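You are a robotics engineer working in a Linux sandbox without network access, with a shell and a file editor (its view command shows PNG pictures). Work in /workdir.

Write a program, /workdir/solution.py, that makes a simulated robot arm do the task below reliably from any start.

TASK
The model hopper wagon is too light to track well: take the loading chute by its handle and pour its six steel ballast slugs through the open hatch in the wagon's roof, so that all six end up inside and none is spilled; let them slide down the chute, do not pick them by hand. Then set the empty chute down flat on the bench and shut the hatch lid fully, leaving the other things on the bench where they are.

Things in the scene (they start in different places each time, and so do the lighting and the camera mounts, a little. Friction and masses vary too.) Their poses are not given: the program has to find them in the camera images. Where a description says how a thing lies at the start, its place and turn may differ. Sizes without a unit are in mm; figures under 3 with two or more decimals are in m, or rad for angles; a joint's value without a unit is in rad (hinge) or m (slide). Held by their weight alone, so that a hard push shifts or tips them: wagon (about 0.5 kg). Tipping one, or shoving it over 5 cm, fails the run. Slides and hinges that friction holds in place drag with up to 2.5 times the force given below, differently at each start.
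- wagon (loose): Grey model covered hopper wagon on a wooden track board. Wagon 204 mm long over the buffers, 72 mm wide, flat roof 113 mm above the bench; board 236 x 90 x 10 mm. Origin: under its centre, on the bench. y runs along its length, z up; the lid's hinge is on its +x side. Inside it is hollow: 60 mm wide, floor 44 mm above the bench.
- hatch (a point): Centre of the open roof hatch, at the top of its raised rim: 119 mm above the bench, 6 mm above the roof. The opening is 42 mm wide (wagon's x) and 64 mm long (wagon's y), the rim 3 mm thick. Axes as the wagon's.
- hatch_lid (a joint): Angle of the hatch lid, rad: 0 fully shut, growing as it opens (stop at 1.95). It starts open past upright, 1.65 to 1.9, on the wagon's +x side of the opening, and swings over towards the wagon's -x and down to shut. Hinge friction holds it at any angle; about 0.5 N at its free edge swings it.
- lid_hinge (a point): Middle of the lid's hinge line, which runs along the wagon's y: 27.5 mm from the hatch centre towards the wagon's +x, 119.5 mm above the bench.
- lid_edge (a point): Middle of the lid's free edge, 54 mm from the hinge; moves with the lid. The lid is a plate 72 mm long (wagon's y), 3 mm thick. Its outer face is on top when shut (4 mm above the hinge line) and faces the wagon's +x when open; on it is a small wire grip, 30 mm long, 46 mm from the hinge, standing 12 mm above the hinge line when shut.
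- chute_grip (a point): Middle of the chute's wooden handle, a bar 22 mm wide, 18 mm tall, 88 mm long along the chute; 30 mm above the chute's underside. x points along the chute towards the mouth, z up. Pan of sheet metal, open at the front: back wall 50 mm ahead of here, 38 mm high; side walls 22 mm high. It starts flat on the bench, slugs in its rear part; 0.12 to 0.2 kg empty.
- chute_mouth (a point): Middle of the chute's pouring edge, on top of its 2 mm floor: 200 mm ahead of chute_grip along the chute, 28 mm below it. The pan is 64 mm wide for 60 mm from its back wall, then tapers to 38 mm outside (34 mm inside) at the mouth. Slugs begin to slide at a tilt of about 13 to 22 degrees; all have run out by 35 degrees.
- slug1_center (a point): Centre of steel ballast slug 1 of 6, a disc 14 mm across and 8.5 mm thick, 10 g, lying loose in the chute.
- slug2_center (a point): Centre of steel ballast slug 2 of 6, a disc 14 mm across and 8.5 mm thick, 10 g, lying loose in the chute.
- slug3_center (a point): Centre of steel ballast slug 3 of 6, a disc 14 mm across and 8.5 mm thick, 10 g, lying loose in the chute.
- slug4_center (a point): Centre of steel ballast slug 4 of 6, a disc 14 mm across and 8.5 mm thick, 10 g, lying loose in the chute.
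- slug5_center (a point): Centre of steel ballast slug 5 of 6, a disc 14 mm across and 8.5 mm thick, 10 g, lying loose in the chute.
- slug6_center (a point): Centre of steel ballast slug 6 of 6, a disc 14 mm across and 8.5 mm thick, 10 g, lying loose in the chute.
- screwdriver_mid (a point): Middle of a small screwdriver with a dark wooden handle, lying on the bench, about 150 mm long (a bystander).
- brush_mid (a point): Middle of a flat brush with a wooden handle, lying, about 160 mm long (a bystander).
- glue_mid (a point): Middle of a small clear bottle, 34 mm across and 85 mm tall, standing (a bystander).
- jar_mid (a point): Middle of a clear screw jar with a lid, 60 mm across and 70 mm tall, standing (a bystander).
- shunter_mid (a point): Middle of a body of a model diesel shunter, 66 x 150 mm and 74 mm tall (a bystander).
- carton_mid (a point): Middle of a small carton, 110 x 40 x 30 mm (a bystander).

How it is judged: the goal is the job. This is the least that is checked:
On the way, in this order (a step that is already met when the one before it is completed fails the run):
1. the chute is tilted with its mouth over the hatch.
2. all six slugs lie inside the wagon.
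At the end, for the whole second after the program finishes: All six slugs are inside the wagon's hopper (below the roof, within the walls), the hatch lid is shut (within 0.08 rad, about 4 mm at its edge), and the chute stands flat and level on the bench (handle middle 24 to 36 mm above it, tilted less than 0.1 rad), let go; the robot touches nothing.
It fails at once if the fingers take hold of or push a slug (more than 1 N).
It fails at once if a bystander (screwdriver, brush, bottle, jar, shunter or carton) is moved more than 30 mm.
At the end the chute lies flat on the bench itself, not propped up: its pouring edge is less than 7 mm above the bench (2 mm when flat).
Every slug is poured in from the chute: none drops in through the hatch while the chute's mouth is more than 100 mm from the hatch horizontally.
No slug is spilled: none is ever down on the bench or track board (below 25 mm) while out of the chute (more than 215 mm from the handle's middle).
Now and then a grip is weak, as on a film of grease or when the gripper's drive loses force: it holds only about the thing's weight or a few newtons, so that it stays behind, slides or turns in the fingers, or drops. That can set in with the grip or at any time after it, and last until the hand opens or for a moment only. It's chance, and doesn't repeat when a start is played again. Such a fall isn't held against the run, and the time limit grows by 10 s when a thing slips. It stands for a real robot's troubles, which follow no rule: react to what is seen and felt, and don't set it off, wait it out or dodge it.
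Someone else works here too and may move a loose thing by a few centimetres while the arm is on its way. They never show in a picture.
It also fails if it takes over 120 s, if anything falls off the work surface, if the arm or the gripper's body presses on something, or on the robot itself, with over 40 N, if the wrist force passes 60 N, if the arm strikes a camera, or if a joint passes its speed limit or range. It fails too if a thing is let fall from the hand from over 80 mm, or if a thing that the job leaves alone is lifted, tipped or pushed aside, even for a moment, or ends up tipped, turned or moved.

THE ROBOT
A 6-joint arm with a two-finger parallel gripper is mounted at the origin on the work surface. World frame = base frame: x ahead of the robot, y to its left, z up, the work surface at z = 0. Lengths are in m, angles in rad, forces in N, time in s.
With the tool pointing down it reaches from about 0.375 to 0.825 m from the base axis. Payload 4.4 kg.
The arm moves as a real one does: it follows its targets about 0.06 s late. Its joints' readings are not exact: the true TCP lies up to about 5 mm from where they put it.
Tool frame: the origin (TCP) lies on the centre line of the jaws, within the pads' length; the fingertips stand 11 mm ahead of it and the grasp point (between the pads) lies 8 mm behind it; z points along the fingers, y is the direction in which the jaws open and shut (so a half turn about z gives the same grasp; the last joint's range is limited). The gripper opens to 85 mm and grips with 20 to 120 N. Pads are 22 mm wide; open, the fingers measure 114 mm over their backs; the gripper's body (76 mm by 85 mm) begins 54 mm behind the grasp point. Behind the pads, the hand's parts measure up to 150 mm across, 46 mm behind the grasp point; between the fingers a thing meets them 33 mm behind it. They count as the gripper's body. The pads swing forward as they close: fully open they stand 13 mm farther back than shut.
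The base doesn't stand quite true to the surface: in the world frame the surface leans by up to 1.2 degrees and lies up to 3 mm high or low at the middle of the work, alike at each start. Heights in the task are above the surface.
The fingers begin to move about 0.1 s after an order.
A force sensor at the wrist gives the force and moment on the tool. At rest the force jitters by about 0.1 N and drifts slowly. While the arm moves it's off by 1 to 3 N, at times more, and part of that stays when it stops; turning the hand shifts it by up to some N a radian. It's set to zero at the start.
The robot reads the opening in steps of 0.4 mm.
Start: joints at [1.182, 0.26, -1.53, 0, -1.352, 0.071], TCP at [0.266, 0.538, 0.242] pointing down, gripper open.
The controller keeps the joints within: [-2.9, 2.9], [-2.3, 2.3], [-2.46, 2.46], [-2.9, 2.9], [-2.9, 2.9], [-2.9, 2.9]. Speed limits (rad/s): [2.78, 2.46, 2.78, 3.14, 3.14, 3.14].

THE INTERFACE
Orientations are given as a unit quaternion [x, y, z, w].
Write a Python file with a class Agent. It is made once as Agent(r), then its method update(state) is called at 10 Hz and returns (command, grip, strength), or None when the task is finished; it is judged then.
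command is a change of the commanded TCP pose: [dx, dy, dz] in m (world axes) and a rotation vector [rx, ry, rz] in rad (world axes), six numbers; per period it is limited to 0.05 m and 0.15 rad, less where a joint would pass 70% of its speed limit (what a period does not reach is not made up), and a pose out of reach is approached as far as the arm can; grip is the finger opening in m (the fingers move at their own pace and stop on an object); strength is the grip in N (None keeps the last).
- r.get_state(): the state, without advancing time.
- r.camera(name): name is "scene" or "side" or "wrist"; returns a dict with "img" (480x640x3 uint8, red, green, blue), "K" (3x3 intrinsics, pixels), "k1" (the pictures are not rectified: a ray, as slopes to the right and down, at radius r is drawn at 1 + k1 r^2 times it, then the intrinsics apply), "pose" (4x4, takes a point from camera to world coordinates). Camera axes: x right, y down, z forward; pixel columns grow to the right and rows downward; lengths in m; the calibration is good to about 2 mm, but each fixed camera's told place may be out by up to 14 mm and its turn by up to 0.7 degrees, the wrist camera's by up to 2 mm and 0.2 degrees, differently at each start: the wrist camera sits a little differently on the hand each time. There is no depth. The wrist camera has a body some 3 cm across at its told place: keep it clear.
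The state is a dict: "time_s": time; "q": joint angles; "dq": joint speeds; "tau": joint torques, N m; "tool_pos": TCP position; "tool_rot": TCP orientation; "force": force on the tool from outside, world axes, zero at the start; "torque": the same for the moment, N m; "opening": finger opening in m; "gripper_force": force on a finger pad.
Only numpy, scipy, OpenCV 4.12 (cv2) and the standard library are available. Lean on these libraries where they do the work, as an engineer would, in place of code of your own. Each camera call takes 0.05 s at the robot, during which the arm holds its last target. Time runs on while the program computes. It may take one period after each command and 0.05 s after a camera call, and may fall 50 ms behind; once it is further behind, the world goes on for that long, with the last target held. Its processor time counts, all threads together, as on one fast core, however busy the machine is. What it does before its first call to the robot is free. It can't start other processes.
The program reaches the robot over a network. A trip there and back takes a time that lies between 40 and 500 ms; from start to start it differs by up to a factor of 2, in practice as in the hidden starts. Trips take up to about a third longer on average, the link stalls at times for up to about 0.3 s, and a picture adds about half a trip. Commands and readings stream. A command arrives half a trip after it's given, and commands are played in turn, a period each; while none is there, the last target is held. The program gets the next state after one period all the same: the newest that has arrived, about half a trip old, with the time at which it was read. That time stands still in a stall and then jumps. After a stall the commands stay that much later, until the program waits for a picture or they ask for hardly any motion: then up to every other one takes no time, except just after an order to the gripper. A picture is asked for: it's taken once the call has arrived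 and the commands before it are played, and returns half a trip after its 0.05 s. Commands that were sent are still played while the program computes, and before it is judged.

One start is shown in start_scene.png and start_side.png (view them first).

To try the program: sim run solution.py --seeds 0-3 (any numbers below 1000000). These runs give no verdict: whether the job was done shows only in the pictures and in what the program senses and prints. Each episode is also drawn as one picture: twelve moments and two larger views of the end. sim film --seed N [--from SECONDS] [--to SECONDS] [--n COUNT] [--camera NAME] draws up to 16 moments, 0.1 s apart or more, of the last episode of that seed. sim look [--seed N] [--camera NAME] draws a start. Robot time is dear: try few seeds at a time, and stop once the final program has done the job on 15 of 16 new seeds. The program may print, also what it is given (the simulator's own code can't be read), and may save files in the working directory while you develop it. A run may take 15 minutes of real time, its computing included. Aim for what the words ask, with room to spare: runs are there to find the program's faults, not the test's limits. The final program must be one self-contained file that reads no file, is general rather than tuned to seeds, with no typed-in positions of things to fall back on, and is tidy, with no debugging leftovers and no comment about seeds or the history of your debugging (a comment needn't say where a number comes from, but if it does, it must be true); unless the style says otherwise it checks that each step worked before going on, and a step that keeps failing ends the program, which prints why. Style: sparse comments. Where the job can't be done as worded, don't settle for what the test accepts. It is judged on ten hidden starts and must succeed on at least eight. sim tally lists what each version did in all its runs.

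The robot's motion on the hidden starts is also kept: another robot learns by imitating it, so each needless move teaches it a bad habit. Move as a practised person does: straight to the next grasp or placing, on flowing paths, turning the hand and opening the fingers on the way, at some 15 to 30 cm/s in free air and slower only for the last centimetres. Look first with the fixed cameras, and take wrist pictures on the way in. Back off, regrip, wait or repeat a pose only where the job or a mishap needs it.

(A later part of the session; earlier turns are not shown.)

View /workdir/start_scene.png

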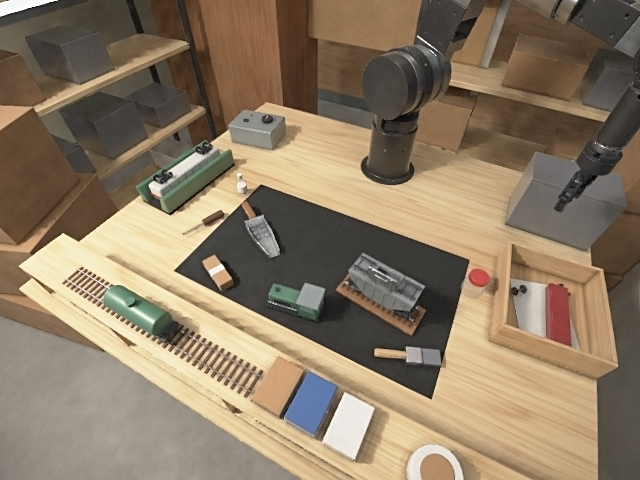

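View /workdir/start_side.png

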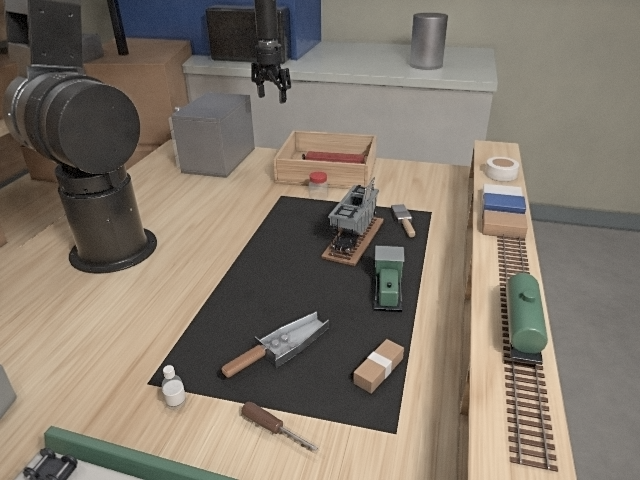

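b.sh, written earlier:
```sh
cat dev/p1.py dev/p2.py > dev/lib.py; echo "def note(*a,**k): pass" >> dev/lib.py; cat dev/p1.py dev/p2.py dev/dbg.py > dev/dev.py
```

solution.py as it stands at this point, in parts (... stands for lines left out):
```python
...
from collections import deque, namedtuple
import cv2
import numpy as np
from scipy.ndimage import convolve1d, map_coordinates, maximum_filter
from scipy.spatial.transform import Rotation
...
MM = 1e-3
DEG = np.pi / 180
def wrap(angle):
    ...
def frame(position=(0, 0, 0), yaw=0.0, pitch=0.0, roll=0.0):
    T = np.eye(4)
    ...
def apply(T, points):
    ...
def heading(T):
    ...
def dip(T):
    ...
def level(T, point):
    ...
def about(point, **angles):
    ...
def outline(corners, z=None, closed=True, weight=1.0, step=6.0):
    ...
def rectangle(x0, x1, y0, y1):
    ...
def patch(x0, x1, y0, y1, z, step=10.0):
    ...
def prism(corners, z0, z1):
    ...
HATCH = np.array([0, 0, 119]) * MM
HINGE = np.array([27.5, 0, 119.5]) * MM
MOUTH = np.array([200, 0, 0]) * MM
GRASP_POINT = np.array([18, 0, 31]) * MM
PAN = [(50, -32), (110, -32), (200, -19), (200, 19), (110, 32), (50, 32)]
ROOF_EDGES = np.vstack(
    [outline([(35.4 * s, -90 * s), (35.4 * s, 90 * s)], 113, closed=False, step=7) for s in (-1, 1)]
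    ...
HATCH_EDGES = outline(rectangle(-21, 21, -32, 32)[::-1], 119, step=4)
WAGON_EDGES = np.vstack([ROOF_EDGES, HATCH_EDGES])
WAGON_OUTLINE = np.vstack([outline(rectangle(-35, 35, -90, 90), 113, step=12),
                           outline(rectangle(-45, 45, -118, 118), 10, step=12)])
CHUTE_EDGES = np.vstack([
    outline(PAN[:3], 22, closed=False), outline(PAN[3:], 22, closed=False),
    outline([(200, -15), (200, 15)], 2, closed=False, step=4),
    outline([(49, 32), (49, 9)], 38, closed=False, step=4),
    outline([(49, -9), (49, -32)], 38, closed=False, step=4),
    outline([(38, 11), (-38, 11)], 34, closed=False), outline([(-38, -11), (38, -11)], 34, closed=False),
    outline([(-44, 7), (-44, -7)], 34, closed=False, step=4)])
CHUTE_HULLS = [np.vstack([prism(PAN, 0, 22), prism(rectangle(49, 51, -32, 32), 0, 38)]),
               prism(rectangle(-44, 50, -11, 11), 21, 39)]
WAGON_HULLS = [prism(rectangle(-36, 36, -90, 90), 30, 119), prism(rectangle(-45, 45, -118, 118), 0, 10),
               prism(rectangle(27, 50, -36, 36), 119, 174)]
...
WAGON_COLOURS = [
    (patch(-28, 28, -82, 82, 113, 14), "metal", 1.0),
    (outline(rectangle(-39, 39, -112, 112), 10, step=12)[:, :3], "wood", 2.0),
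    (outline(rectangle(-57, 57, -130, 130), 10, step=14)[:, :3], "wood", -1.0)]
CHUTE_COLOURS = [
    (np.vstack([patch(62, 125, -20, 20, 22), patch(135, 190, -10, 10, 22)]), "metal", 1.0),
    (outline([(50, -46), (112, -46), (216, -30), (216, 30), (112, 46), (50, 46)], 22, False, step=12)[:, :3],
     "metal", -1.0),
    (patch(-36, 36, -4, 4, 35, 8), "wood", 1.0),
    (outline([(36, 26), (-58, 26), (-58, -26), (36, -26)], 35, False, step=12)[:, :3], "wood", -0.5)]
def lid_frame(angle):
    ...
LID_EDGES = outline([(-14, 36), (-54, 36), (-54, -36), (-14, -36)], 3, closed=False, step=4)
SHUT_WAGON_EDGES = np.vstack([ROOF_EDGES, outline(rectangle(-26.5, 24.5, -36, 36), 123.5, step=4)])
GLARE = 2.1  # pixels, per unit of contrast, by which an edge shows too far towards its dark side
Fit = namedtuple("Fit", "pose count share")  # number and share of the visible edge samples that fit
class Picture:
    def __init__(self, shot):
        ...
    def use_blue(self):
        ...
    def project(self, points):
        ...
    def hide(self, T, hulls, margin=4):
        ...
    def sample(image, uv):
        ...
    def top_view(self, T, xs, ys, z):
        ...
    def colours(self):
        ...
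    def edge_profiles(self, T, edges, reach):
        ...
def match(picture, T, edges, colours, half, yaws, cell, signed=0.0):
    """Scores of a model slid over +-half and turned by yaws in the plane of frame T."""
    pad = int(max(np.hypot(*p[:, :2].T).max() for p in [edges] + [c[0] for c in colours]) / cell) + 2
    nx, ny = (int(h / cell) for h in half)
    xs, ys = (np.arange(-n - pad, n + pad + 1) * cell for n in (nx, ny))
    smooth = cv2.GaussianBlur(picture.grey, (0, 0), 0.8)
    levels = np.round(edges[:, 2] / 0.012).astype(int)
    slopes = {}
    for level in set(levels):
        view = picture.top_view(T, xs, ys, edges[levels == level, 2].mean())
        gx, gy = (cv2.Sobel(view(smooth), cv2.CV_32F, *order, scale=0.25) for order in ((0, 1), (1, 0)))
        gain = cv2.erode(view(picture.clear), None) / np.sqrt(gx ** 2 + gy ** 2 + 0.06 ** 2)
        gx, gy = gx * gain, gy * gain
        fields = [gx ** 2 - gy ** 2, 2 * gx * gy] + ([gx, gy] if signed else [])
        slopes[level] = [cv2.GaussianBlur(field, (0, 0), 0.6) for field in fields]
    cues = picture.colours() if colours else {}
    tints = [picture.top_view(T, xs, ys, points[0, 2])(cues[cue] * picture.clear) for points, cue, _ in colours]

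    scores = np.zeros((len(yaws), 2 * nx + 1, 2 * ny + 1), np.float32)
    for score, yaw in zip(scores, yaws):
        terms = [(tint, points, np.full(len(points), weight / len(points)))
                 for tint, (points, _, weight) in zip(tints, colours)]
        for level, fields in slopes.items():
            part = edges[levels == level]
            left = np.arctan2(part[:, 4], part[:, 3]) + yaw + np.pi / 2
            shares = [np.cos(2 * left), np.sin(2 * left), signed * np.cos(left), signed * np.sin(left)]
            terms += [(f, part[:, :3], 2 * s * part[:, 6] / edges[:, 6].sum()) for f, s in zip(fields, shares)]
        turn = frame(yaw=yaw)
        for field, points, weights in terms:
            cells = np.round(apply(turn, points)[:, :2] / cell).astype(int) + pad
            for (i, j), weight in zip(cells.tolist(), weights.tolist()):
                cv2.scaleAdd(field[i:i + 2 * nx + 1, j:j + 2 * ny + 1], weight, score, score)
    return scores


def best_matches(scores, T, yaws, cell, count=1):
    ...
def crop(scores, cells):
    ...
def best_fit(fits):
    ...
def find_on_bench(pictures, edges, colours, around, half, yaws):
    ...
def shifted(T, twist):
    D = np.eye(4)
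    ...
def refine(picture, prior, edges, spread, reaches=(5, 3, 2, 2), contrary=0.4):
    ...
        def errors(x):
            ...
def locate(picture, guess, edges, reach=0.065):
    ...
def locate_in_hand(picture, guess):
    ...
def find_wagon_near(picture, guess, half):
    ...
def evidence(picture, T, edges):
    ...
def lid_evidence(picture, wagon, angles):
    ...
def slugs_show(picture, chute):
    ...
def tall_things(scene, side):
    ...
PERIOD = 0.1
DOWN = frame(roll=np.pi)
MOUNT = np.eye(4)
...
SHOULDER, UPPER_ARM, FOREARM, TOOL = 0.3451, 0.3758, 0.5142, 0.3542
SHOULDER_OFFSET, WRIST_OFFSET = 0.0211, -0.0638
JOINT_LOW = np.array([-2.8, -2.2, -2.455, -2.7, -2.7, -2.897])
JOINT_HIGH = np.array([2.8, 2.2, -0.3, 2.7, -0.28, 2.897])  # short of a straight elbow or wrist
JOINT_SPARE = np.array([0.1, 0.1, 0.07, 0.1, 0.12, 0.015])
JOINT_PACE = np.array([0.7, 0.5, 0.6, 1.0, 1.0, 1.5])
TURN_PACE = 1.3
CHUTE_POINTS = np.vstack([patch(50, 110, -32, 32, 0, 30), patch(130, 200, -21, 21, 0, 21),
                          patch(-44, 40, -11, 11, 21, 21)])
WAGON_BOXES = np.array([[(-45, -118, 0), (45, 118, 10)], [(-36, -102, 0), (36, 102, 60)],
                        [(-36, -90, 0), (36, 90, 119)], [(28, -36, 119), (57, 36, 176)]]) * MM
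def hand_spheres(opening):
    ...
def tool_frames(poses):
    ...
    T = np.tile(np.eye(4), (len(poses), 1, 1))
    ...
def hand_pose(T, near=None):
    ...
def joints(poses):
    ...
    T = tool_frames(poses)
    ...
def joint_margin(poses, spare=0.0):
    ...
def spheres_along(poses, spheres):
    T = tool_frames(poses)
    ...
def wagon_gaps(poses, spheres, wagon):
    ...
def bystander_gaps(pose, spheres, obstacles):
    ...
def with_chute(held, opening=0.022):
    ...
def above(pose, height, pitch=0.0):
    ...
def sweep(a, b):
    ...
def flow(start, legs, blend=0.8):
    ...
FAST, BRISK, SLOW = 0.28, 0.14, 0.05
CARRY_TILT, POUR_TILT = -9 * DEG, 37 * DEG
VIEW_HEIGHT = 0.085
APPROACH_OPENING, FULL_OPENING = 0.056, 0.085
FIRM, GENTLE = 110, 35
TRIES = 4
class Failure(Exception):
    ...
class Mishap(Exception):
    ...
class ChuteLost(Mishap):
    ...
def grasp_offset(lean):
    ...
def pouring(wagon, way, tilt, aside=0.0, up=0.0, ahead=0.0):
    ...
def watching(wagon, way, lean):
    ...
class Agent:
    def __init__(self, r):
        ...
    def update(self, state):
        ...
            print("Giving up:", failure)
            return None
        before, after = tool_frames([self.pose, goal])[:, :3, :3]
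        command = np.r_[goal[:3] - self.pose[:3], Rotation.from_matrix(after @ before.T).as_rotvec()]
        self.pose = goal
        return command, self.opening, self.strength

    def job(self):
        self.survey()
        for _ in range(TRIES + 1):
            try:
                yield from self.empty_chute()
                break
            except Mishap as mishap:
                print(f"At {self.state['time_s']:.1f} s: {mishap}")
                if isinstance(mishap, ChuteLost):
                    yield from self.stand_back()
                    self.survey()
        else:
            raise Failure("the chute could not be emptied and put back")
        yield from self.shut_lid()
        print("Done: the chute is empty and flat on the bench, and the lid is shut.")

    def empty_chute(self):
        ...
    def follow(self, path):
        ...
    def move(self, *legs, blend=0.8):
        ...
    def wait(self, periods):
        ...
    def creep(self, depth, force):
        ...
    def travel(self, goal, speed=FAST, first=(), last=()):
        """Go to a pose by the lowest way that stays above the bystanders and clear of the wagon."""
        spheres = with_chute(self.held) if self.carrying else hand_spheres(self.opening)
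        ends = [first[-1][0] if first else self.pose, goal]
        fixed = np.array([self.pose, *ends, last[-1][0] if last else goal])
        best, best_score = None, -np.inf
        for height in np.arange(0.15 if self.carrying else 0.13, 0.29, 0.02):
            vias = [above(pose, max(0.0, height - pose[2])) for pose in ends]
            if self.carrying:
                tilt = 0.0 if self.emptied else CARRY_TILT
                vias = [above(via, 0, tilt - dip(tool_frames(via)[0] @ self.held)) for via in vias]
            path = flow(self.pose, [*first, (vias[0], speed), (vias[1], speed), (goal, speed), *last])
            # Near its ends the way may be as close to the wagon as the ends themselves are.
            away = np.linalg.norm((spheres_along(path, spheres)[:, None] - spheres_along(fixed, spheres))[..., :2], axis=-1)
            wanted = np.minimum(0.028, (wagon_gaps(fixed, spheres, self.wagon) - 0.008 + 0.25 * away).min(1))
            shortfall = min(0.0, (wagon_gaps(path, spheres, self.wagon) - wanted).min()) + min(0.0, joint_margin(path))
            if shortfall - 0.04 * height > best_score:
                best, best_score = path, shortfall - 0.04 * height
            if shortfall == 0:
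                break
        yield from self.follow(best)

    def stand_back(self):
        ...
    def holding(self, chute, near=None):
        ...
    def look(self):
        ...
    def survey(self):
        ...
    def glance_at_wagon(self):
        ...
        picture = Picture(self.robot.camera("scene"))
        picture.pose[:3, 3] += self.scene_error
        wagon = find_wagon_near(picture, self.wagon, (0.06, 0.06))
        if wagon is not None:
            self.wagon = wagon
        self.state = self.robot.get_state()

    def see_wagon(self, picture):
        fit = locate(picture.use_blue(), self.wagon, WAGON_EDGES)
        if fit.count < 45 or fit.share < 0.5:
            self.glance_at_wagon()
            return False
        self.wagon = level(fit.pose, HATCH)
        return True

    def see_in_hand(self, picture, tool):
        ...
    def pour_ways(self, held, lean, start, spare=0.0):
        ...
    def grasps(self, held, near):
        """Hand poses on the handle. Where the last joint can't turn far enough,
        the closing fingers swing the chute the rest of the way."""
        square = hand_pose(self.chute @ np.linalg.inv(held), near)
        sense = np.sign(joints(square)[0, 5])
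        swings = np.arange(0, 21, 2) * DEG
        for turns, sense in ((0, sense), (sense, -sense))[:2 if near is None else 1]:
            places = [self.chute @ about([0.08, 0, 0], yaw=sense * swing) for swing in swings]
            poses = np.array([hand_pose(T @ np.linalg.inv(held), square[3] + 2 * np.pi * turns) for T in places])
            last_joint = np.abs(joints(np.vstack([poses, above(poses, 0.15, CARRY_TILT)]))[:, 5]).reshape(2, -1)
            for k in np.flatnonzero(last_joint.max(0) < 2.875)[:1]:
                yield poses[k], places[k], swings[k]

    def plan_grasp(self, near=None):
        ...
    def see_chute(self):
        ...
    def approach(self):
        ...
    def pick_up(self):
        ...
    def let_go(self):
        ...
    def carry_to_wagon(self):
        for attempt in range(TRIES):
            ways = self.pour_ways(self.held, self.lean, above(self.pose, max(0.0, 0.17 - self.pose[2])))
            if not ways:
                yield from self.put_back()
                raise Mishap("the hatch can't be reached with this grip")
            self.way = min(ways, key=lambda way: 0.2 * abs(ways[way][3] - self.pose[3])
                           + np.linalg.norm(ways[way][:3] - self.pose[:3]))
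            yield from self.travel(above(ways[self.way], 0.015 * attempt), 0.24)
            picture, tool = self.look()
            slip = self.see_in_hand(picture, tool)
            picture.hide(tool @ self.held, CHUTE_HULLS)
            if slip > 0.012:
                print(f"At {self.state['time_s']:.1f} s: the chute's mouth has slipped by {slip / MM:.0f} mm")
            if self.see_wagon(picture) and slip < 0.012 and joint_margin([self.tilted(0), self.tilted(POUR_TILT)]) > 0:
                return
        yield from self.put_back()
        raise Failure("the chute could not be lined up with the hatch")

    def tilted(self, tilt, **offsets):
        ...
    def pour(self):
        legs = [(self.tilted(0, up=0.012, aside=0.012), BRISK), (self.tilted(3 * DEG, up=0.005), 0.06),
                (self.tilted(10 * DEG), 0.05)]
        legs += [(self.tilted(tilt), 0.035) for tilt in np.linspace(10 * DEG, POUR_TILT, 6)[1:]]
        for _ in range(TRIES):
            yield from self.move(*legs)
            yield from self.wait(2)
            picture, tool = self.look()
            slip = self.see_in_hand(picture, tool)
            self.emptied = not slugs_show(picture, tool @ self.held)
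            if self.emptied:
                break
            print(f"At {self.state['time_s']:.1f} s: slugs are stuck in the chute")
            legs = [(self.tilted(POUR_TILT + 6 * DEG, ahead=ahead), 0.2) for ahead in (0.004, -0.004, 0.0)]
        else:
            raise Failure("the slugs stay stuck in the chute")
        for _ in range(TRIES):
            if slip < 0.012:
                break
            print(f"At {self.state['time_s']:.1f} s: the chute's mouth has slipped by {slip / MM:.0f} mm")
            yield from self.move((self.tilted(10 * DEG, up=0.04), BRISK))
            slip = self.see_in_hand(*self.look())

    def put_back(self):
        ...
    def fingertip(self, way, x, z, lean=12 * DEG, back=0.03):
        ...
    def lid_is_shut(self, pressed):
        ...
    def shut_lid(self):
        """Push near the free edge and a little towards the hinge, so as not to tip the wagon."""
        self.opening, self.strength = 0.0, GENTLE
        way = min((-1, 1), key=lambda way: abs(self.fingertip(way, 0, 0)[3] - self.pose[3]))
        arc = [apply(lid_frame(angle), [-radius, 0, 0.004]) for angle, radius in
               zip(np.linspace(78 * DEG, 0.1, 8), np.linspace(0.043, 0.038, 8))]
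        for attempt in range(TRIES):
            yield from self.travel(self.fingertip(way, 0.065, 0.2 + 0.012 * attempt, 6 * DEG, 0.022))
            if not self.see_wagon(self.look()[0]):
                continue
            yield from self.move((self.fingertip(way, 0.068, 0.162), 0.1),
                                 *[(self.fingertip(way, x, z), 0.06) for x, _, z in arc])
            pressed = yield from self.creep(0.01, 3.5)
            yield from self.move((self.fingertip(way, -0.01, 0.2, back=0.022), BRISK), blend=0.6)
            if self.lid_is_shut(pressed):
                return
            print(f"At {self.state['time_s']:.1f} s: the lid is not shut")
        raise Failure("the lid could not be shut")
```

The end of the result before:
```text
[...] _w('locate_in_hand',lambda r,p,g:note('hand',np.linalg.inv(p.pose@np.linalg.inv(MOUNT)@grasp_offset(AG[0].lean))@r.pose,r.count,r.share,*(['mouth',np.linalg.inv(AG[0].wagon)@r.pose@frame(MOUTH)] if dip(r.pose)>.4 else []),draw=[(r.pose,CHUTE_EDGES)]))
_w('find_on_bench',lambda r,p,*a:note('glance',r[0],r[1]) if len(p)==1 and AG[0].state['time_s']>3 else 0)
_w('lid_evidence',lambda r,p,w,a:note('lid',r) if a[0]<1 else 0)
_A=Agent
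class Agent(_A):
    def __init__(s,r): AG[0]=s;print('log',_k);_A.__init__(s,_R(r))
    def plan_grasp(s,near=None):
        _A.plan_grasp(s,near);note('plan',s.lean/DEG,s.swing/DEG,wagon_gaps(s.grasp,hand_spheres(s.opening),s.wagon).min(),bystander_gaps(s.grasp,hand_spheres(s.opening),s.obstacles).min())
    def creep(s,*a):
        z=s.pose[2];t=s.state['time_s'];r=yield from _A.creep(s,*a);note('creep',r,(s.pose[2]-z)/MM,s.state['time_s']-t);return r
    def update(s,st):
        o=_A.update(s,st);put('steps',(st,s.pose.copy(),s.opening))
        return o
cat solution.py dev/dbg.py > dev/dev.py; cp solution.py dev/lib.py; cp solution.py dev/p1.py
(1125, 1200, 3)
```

```bash
cd /workdir; cat > dev/ends.py <<'E'
import cv2,sys,glob,os,numpy as np
rows=[]
for s in sys.argv[1:]:
    f=max(glob.glob(f'pics/film_*_{s}.png'),key=os.path.getmtime)
    im=cv2.imread(f)[675:].copy();cv2.putText(im,s,(520,30),0,1,(0,255,255),2);rows.append(im)
cv2.imwrite('pics/ends.png',np.vstack(rows))
E
python3 dev/ends.py 22 23 26; cp pics/ends.png pics/ends1.png; python3 dev/ends.py 27 28 29
```

View /workdir/pics/ends1.png

View /workdir/pics/ends.png

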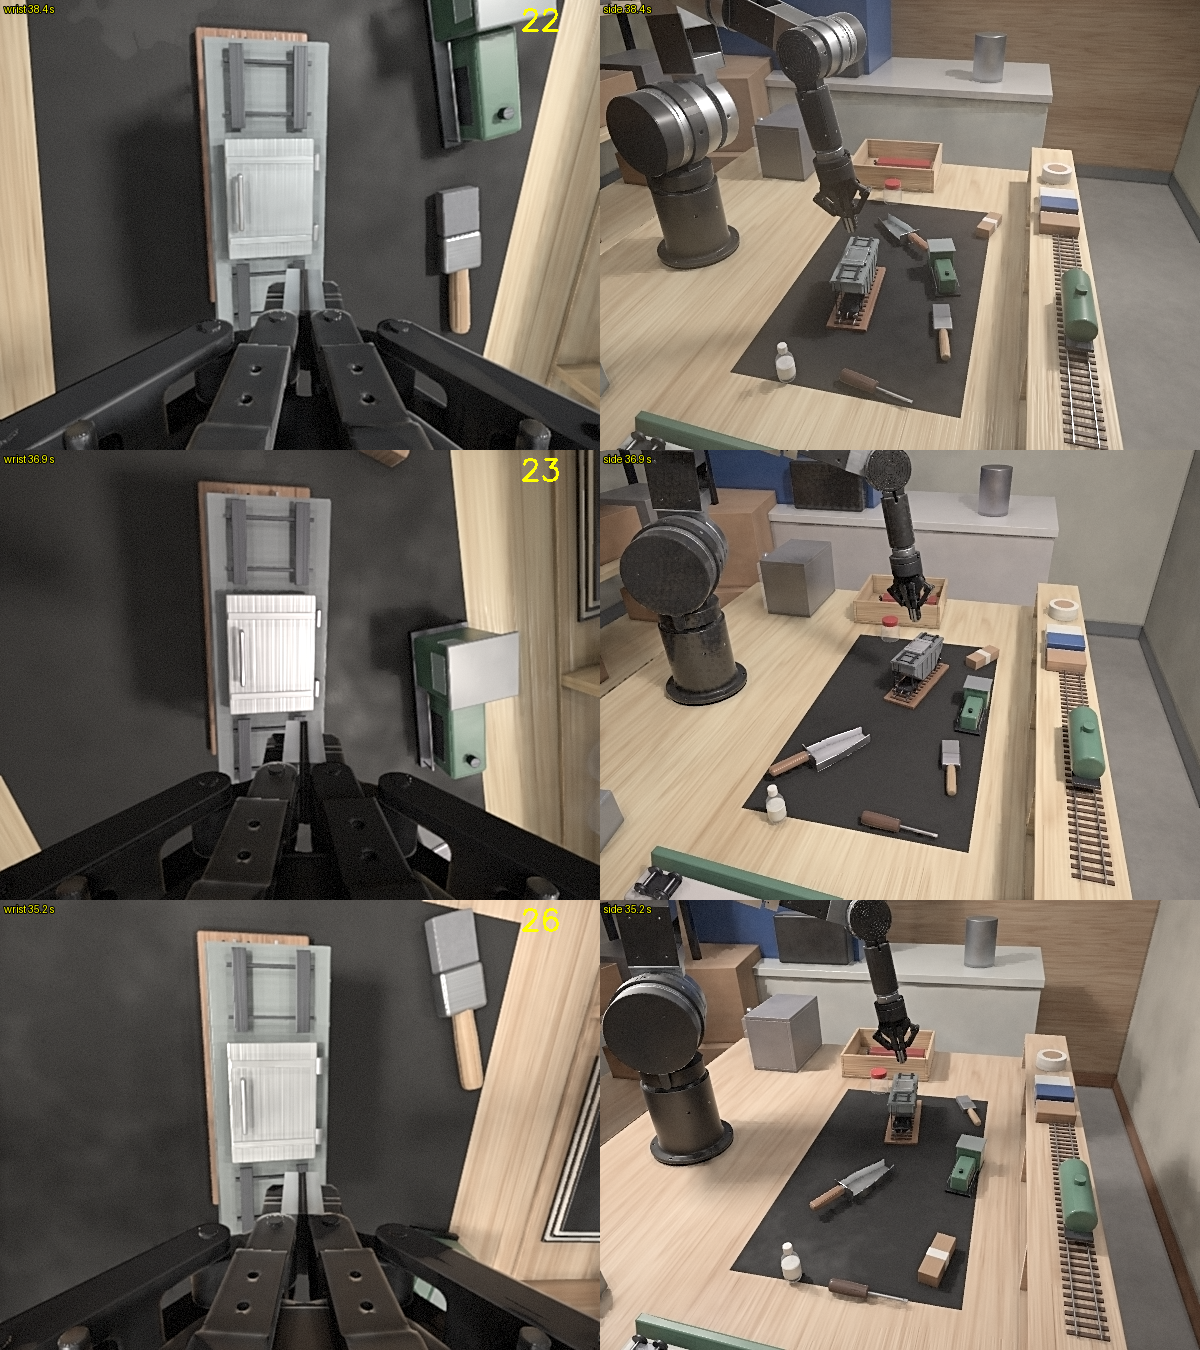

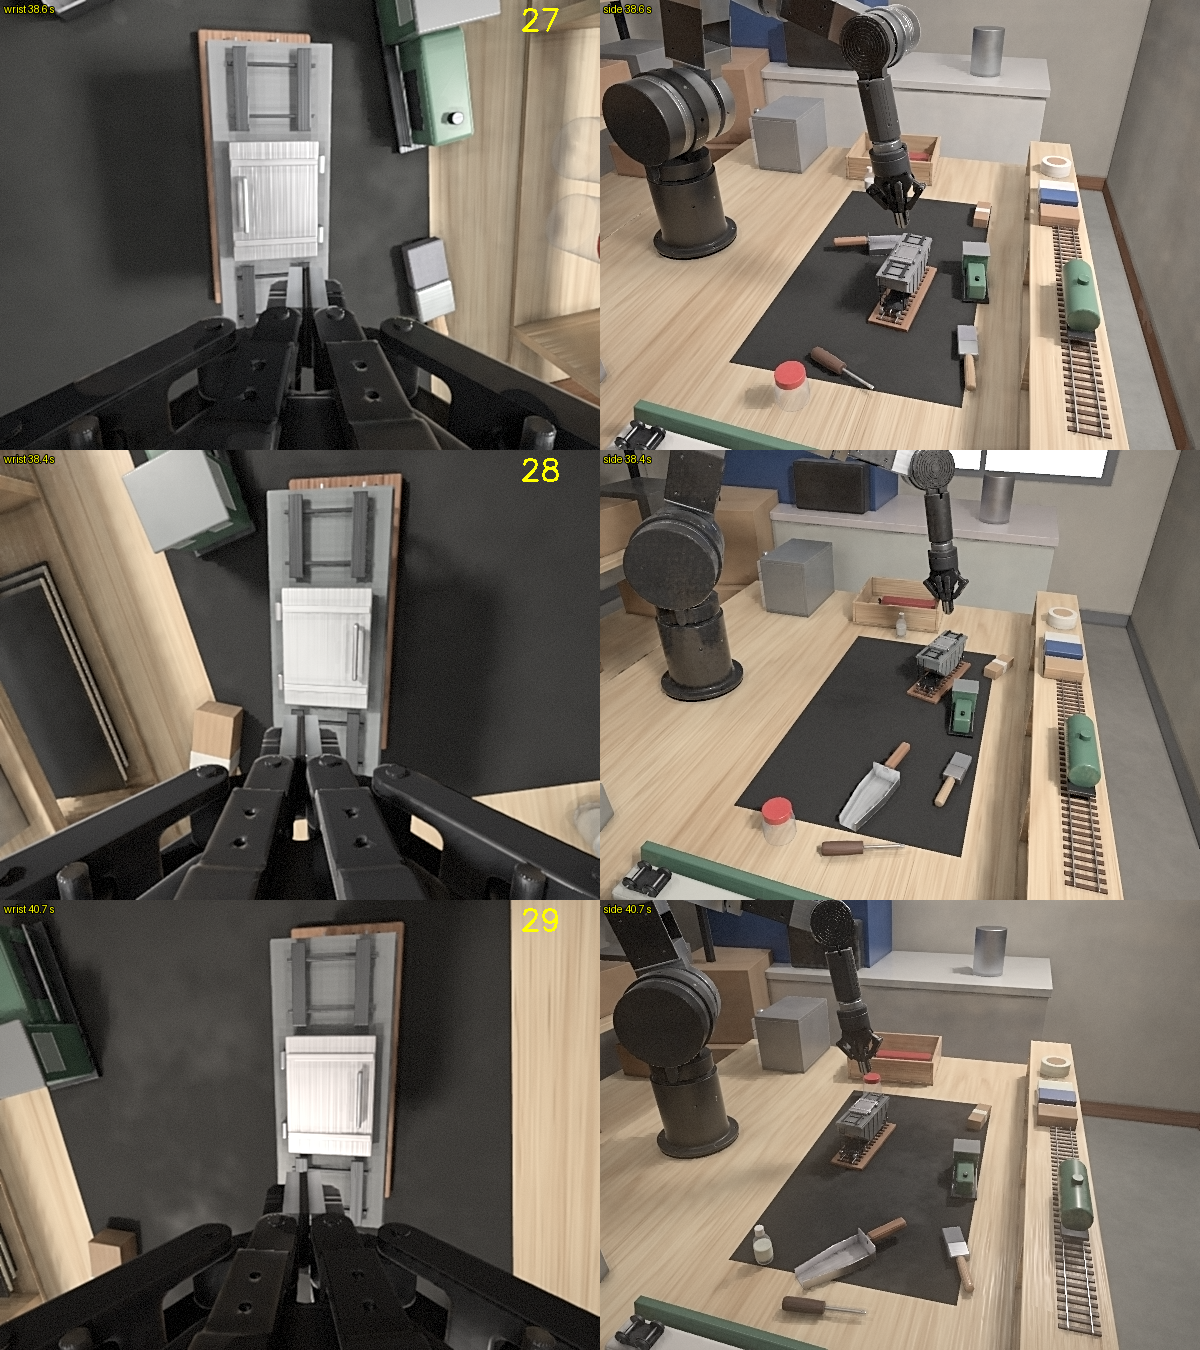

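```bash
cd /workdir; python3 - <<'E'
s=open('solution.py').read()
def rep(a,b):
    global s
    assert s.count(a)==1,a
    s=s.replace(a,b)
rep('''        self.wagon = level(fit.pose, HATCH)
        return True
''','''        moved = np.linalg.norm(apply(fit.pose, HATCH) - apply(self.wagon, HATCH)) > 0.02
        self.wagon = level(fit.pose, HATCH)
        return fit.count >= 75 or not moved
''')
rep('''    def see_wagon(self, picture):
''','''    def see_wagon(self, picture):
        """Update the wagon's pose; returns whether enough of it showed to rely on."""
''')
rep('''    levels = np.round(edges[:, 2] / 0.012).astype(int)
    slopes = {}
    for level in set(levels):
        view = picture.top_view(T, xs, ys, edges[levels == level, 2].mean())''','''    layers = np.round(edges[:, 2] / 0.012).astype(int)
    slopes = {}
    for layer in set(layers):
        view = picture.top_view(T, xs, ys, edges[layers == layer, 2].mean())''')
rep("slopes[level] =","slopes[layer] =")
rep('''for level, fields in slopes.items():
            part = edges[levels == level]''','''for layer, fields in slopes.items():
            part = edges[layers == layer]''')
rep('''            away = np.linalg.norm((spheres_along(path, spheres)[:, None] - spheres_along(fixed, spheres))[..., :2], axis=-1)
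''','''            offsets = spheres_along(path, spheres)[:, None] - spheres_along(fixed, spheres)
            away = np.linalg.norm(offsets[..., :2], axis=-1)
''')
rep('''        sense = np.sign(joints(square)[0, 5])
        swings = np.arange(0, 21, 2) * DEG
        for turns, sense in ((0, sense), (sense, -sense))[:2 if near is None else 1]:
''','''        wound = np.sign(joints(square)[0, 5])
        swings = np.arange(0, 21, 2) * DEG
        for turns, sense in [(0, wound), (wound, -wound)] if near is None else [(0, wound)]:
''')
rep('''            if slip > 0.012:
                print(f"At {self.state['time_s']:.1f} s: the chute's mouth has slipped by {slip / MM:.0f} mm")
            if self.see_wagon(picture) and slip < 0.012 and joint_margin([self.tilted(0), self.tilted(POUR_TILT)]) > 0:
                return
''','''            lined_up = self.see_wagon(picture) and joint_margin([self.tilted(0), self.tilted(POUR_TILT)]) > 0
            if slip > SLIP:
                self.tell(f"the chute's mouth has slipped by {slip / MM:.0f} mm")
            elif lined_up:
                return
''')
rep('''            if slip < 0.012:
                break
            print(f"At {self.state['time_s']:.1f} s: the chute's mouth has slipped by {slip / MM:.0f} mm")
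''','''            if slip < SLIP:
                break
            self.tell(f"the chute's mouth has slipped by {slip / MM:.0f} mm while pouring, so slugs may have missed")
''')
rep('''print(f"At {self.state['time_s']:.1f} s: slugs are stuck in the chute")''','self.tell("slugs are stuck in the chute")')
rep('''print(f"At {self.state['time_s']:.1f} s: the lid is not shut")''','self.tell("the lid is not shut")')
rep('''print(f"At {self.state['time_s']:.1f} s: {mishap}")''','self.tell(mishap)')
rep('''    def job(self):
''','''    def tell(self, news):
        print(f"At {self.state['time_s']:.1f} s: {news}")

    def job(self):
''')
rep("TRIES = 4\n","SLIP = 0.012\nTRIES = 4\n")
rep('''            if not self.see_wagon(self.look()[0]):
                continue
''','''            if not self.see_wagon(self.look()[0]):
                self.tell("the wagon is not seen clearly")
                continue
''')
open('solution.py','w').write(s)
E
awk 'length>120{print FILENAME": "FNR": "length}' solution.py; python3 -m pyflakes solution.py 2>&1 | head
sh dev/b.sh
cat dev/dev.py > dev/f1.py; cat >> dev/f1.py <<'E'

# fault injection: first grip leaves the chute behind; later the emptied chute is dropped from a small height
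_B=Agent
class Agent(_B):
    phase=0;n=0
    def update(s,st):
        o=_B.update(s,st)
        if o is None: return o
        c,g,f=o
        if s.phase==0 and g==0.0 and not s.carrying: s.phase=1
        if s.phase==1:
            if g>0: s.phase=2
            elif st['gripper_force']>20 or s.n: s.n=1;g=0.025
        elif s.phase==2 and s.emptied and s.carrying and s.pose[2]<0.075: s.phase=3;s.n=0;print('drop',st['time_s'])
        if s.phase==3:
            s.n+=1;c=c*0 if False else c
            g=0.06 if s.n<3 else 0.0
            if s.n>=3: s.phase=4
        return c,g,f
E
cat dev/dev.py > dev/f2.py; cat >> dev/f2.py <<'E'

# fault injection: the loaded chute slides out just as the carry begins
_B=Agent
class Agent(_B):
    phase=0;n=0
    def update(s,st):
        o=_B.update(s,st)
        if o is None: return o
        c,g,f=o
        if s.phase==0 and s.carrying: s.phase=1;print('drop',st['time_s'])
        if s.phase==1:
            s.n+=1;g=0.03
            if s.n>8: s.phase=2
        return c,g,f
E
sim run dev/f1.py --seeds 30; sim run dev/f2.py --seeds 31
```

```text
seed 30: stopped at 29.50 s: the force at the wrist passed 60 N (29.5 s, 2.49 s of it while the program computed)
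  peaks (forces smoothed over 0.04 s; joint_speed as a share of its limit): {'wrist_N': 60.88, 'joint_speed': 0.26}
  printed:
    log 27
    0.0 plan 38 0 0.029 0.146
    6.2 chute [477.4 -31.3 -5.5 | -68.0 -0.7 0.2] 67 0.931 from [485.0 -20.0 0.0 | -68.0 0.0 0.0]
    6.2 glance [569.4 147.7 -0.0 | 2.0 0.0 0.0] 2.93
    6.6 plan 38 0 0.0284 0.146
    8.3 glance [569.2 147.7 -0.0 | 2.2 0.0 0.0] 2.96
    9.8 hand [5.7 -2.1 -16.3 | -0.6 3.2 0.2] 57 0.76
    At 10.7 s: the chute slipped as it was lifted
    12.2 chute [478.7 -32.1 -4.7 | -68.7 -0.2 0.1] 70 0.972 from [477.1 -31.0 -5.3 | -68.0 0.0 0.0]
    12.2 glance [569.1 147.7 -0.0 | 2.2 0.0 0.0] 2.94
    12.6 plan 38 0 0.029 0.145
    14.1 glance [569.1 147.7 -0.0 | 2.2 0.0 0.0] 2.97
    15.6 hand [-0.1 -0.6 -1.7 | -0.2 -0.2 0.1] 66 0.971
    18.8 hand [-1.3 -0.7 -1.8 | -0.1 -0.6 0.2] 63 0.926
    18.8 wagon [571.0 147.2 -1.4 | 2.8 0.0 0.0] 157 0.762 from [569.1 147.6 -0.0 | 2.2 0.0 0.0]
    23.8 hand [-5.3 -0.9 -0.5 | 0.1 4.9 0.1] 66 0.943 mouth [-1.6 29.9 118.5 | -84.7 42.5 0.1]
    At 23.8 s: the chute's mouth has slipped by 19 mm while pouring, so slugs may have missed
    25.6 hand [-4.6 -0.9 -1.6 | 0.1 5.0 0.1] 60 0.857
    drop 28.6583
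seed 30 drawn, picture: /workdir/pics/film_46_30.png
1 run
seed 31: ran (44.35 s, 2.62 s of it while the program computed)
  peaks (forces smoothed over 0.04 s; joint_speed as a share of its limit): {'wrist_N': 15.68, 'joint_speed': 0.42}; upsets: ['wagon was moved 18 mm at 21.6 s']
  printed:
    log 28
    0.0 plan 38 0 0.353 0.0874
    4.6 chute [588.3 241.3 -1.0 | -79.9 -0.3 0.2] 66 0.943 from [585.0 240.0 0.0 | -80.0 0.0 0.0]
    4.6 plan 38 0 0.353 0.0868
    6.2 glance [597.4 -270.0 0.0 | -0.3 -0.0 -0.0] 2.62
    7.7 hand [0.4 -2.1 -0.7 | 0.1 -0.2 0.3] 61 0.884
    drop 7.3583
    At 9.6 s: the chute slipped out of the fingers
    11.6 glance [595.0 -270.0 0.0 | 0.0 0.0 0.0] 2.63
    11.6 glance [580.0 -270.0 0.0 | 0.0 0.0 0.0] 2.72
    11.6 plan 38 0 0.351 0.0802
    15.6 chute [583.9 240.0 -0.8 | -77.7 -0.3 0.2] 70 0.972 from [580.0 240.0 0.0 | -76.0 0.0 0.0]
    15.6 plan 38 0 0.351 0.0813
    17.2 glance [598.3 -271.4 0.0 | -0.3 -0.0 -0.0] 2.63
    18.8 hand [0.2 -2.1 -0.8 | 0.1 -0.3 0.1] 56 0.824
    21.9 hand [-3.1 -2.2 4.7 | 0.4 3.5 0.3] 54 0.771
    21.9 wagon [592.1 -247.5 2.4 | -1.7 0.0 0.0] 145 0.704 from [598.1 -271.4 0.0 | -0.3 -0.0 -0.0]
    27.0 hand [-1.5 -2.3 0.3 | -0.2 2.3 0.2] 59 0.843 mouth [-2.8 13.7 128.2 | -85.7 35.7 -0.6]
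    31.1 creep True -2.71 0.883
    33.0 chute [584.6 239.4 -1.1 | -78.0 -0.4 0.2] 68 0.971 from [583.8 240.1 -0.7 | -77.7 0.0 0.0]
    36.0 wagon [590.4 -247.3 -0.2 | -1.7 0.0 0.0] 152 0.859 from [592.1 -247.5 2.4 | -1.7 0.0 0.0]
    41.3 creep True -6.48 2.39
    42.8 wagon [589.0 -246.8 3.3 | -1.6 0.0 0.0] 138 0.831 from [590.4 -247.3 -0.2 | -1.7 0.0 0.0]
    42.8 lid 0.819
    42.8 lid 0.791
    Done: the chute is empty and flat on the bench, and the lid is shut.
seed 31 drawn, picture: /workdir/pics/film_47_31.png
1 run
```

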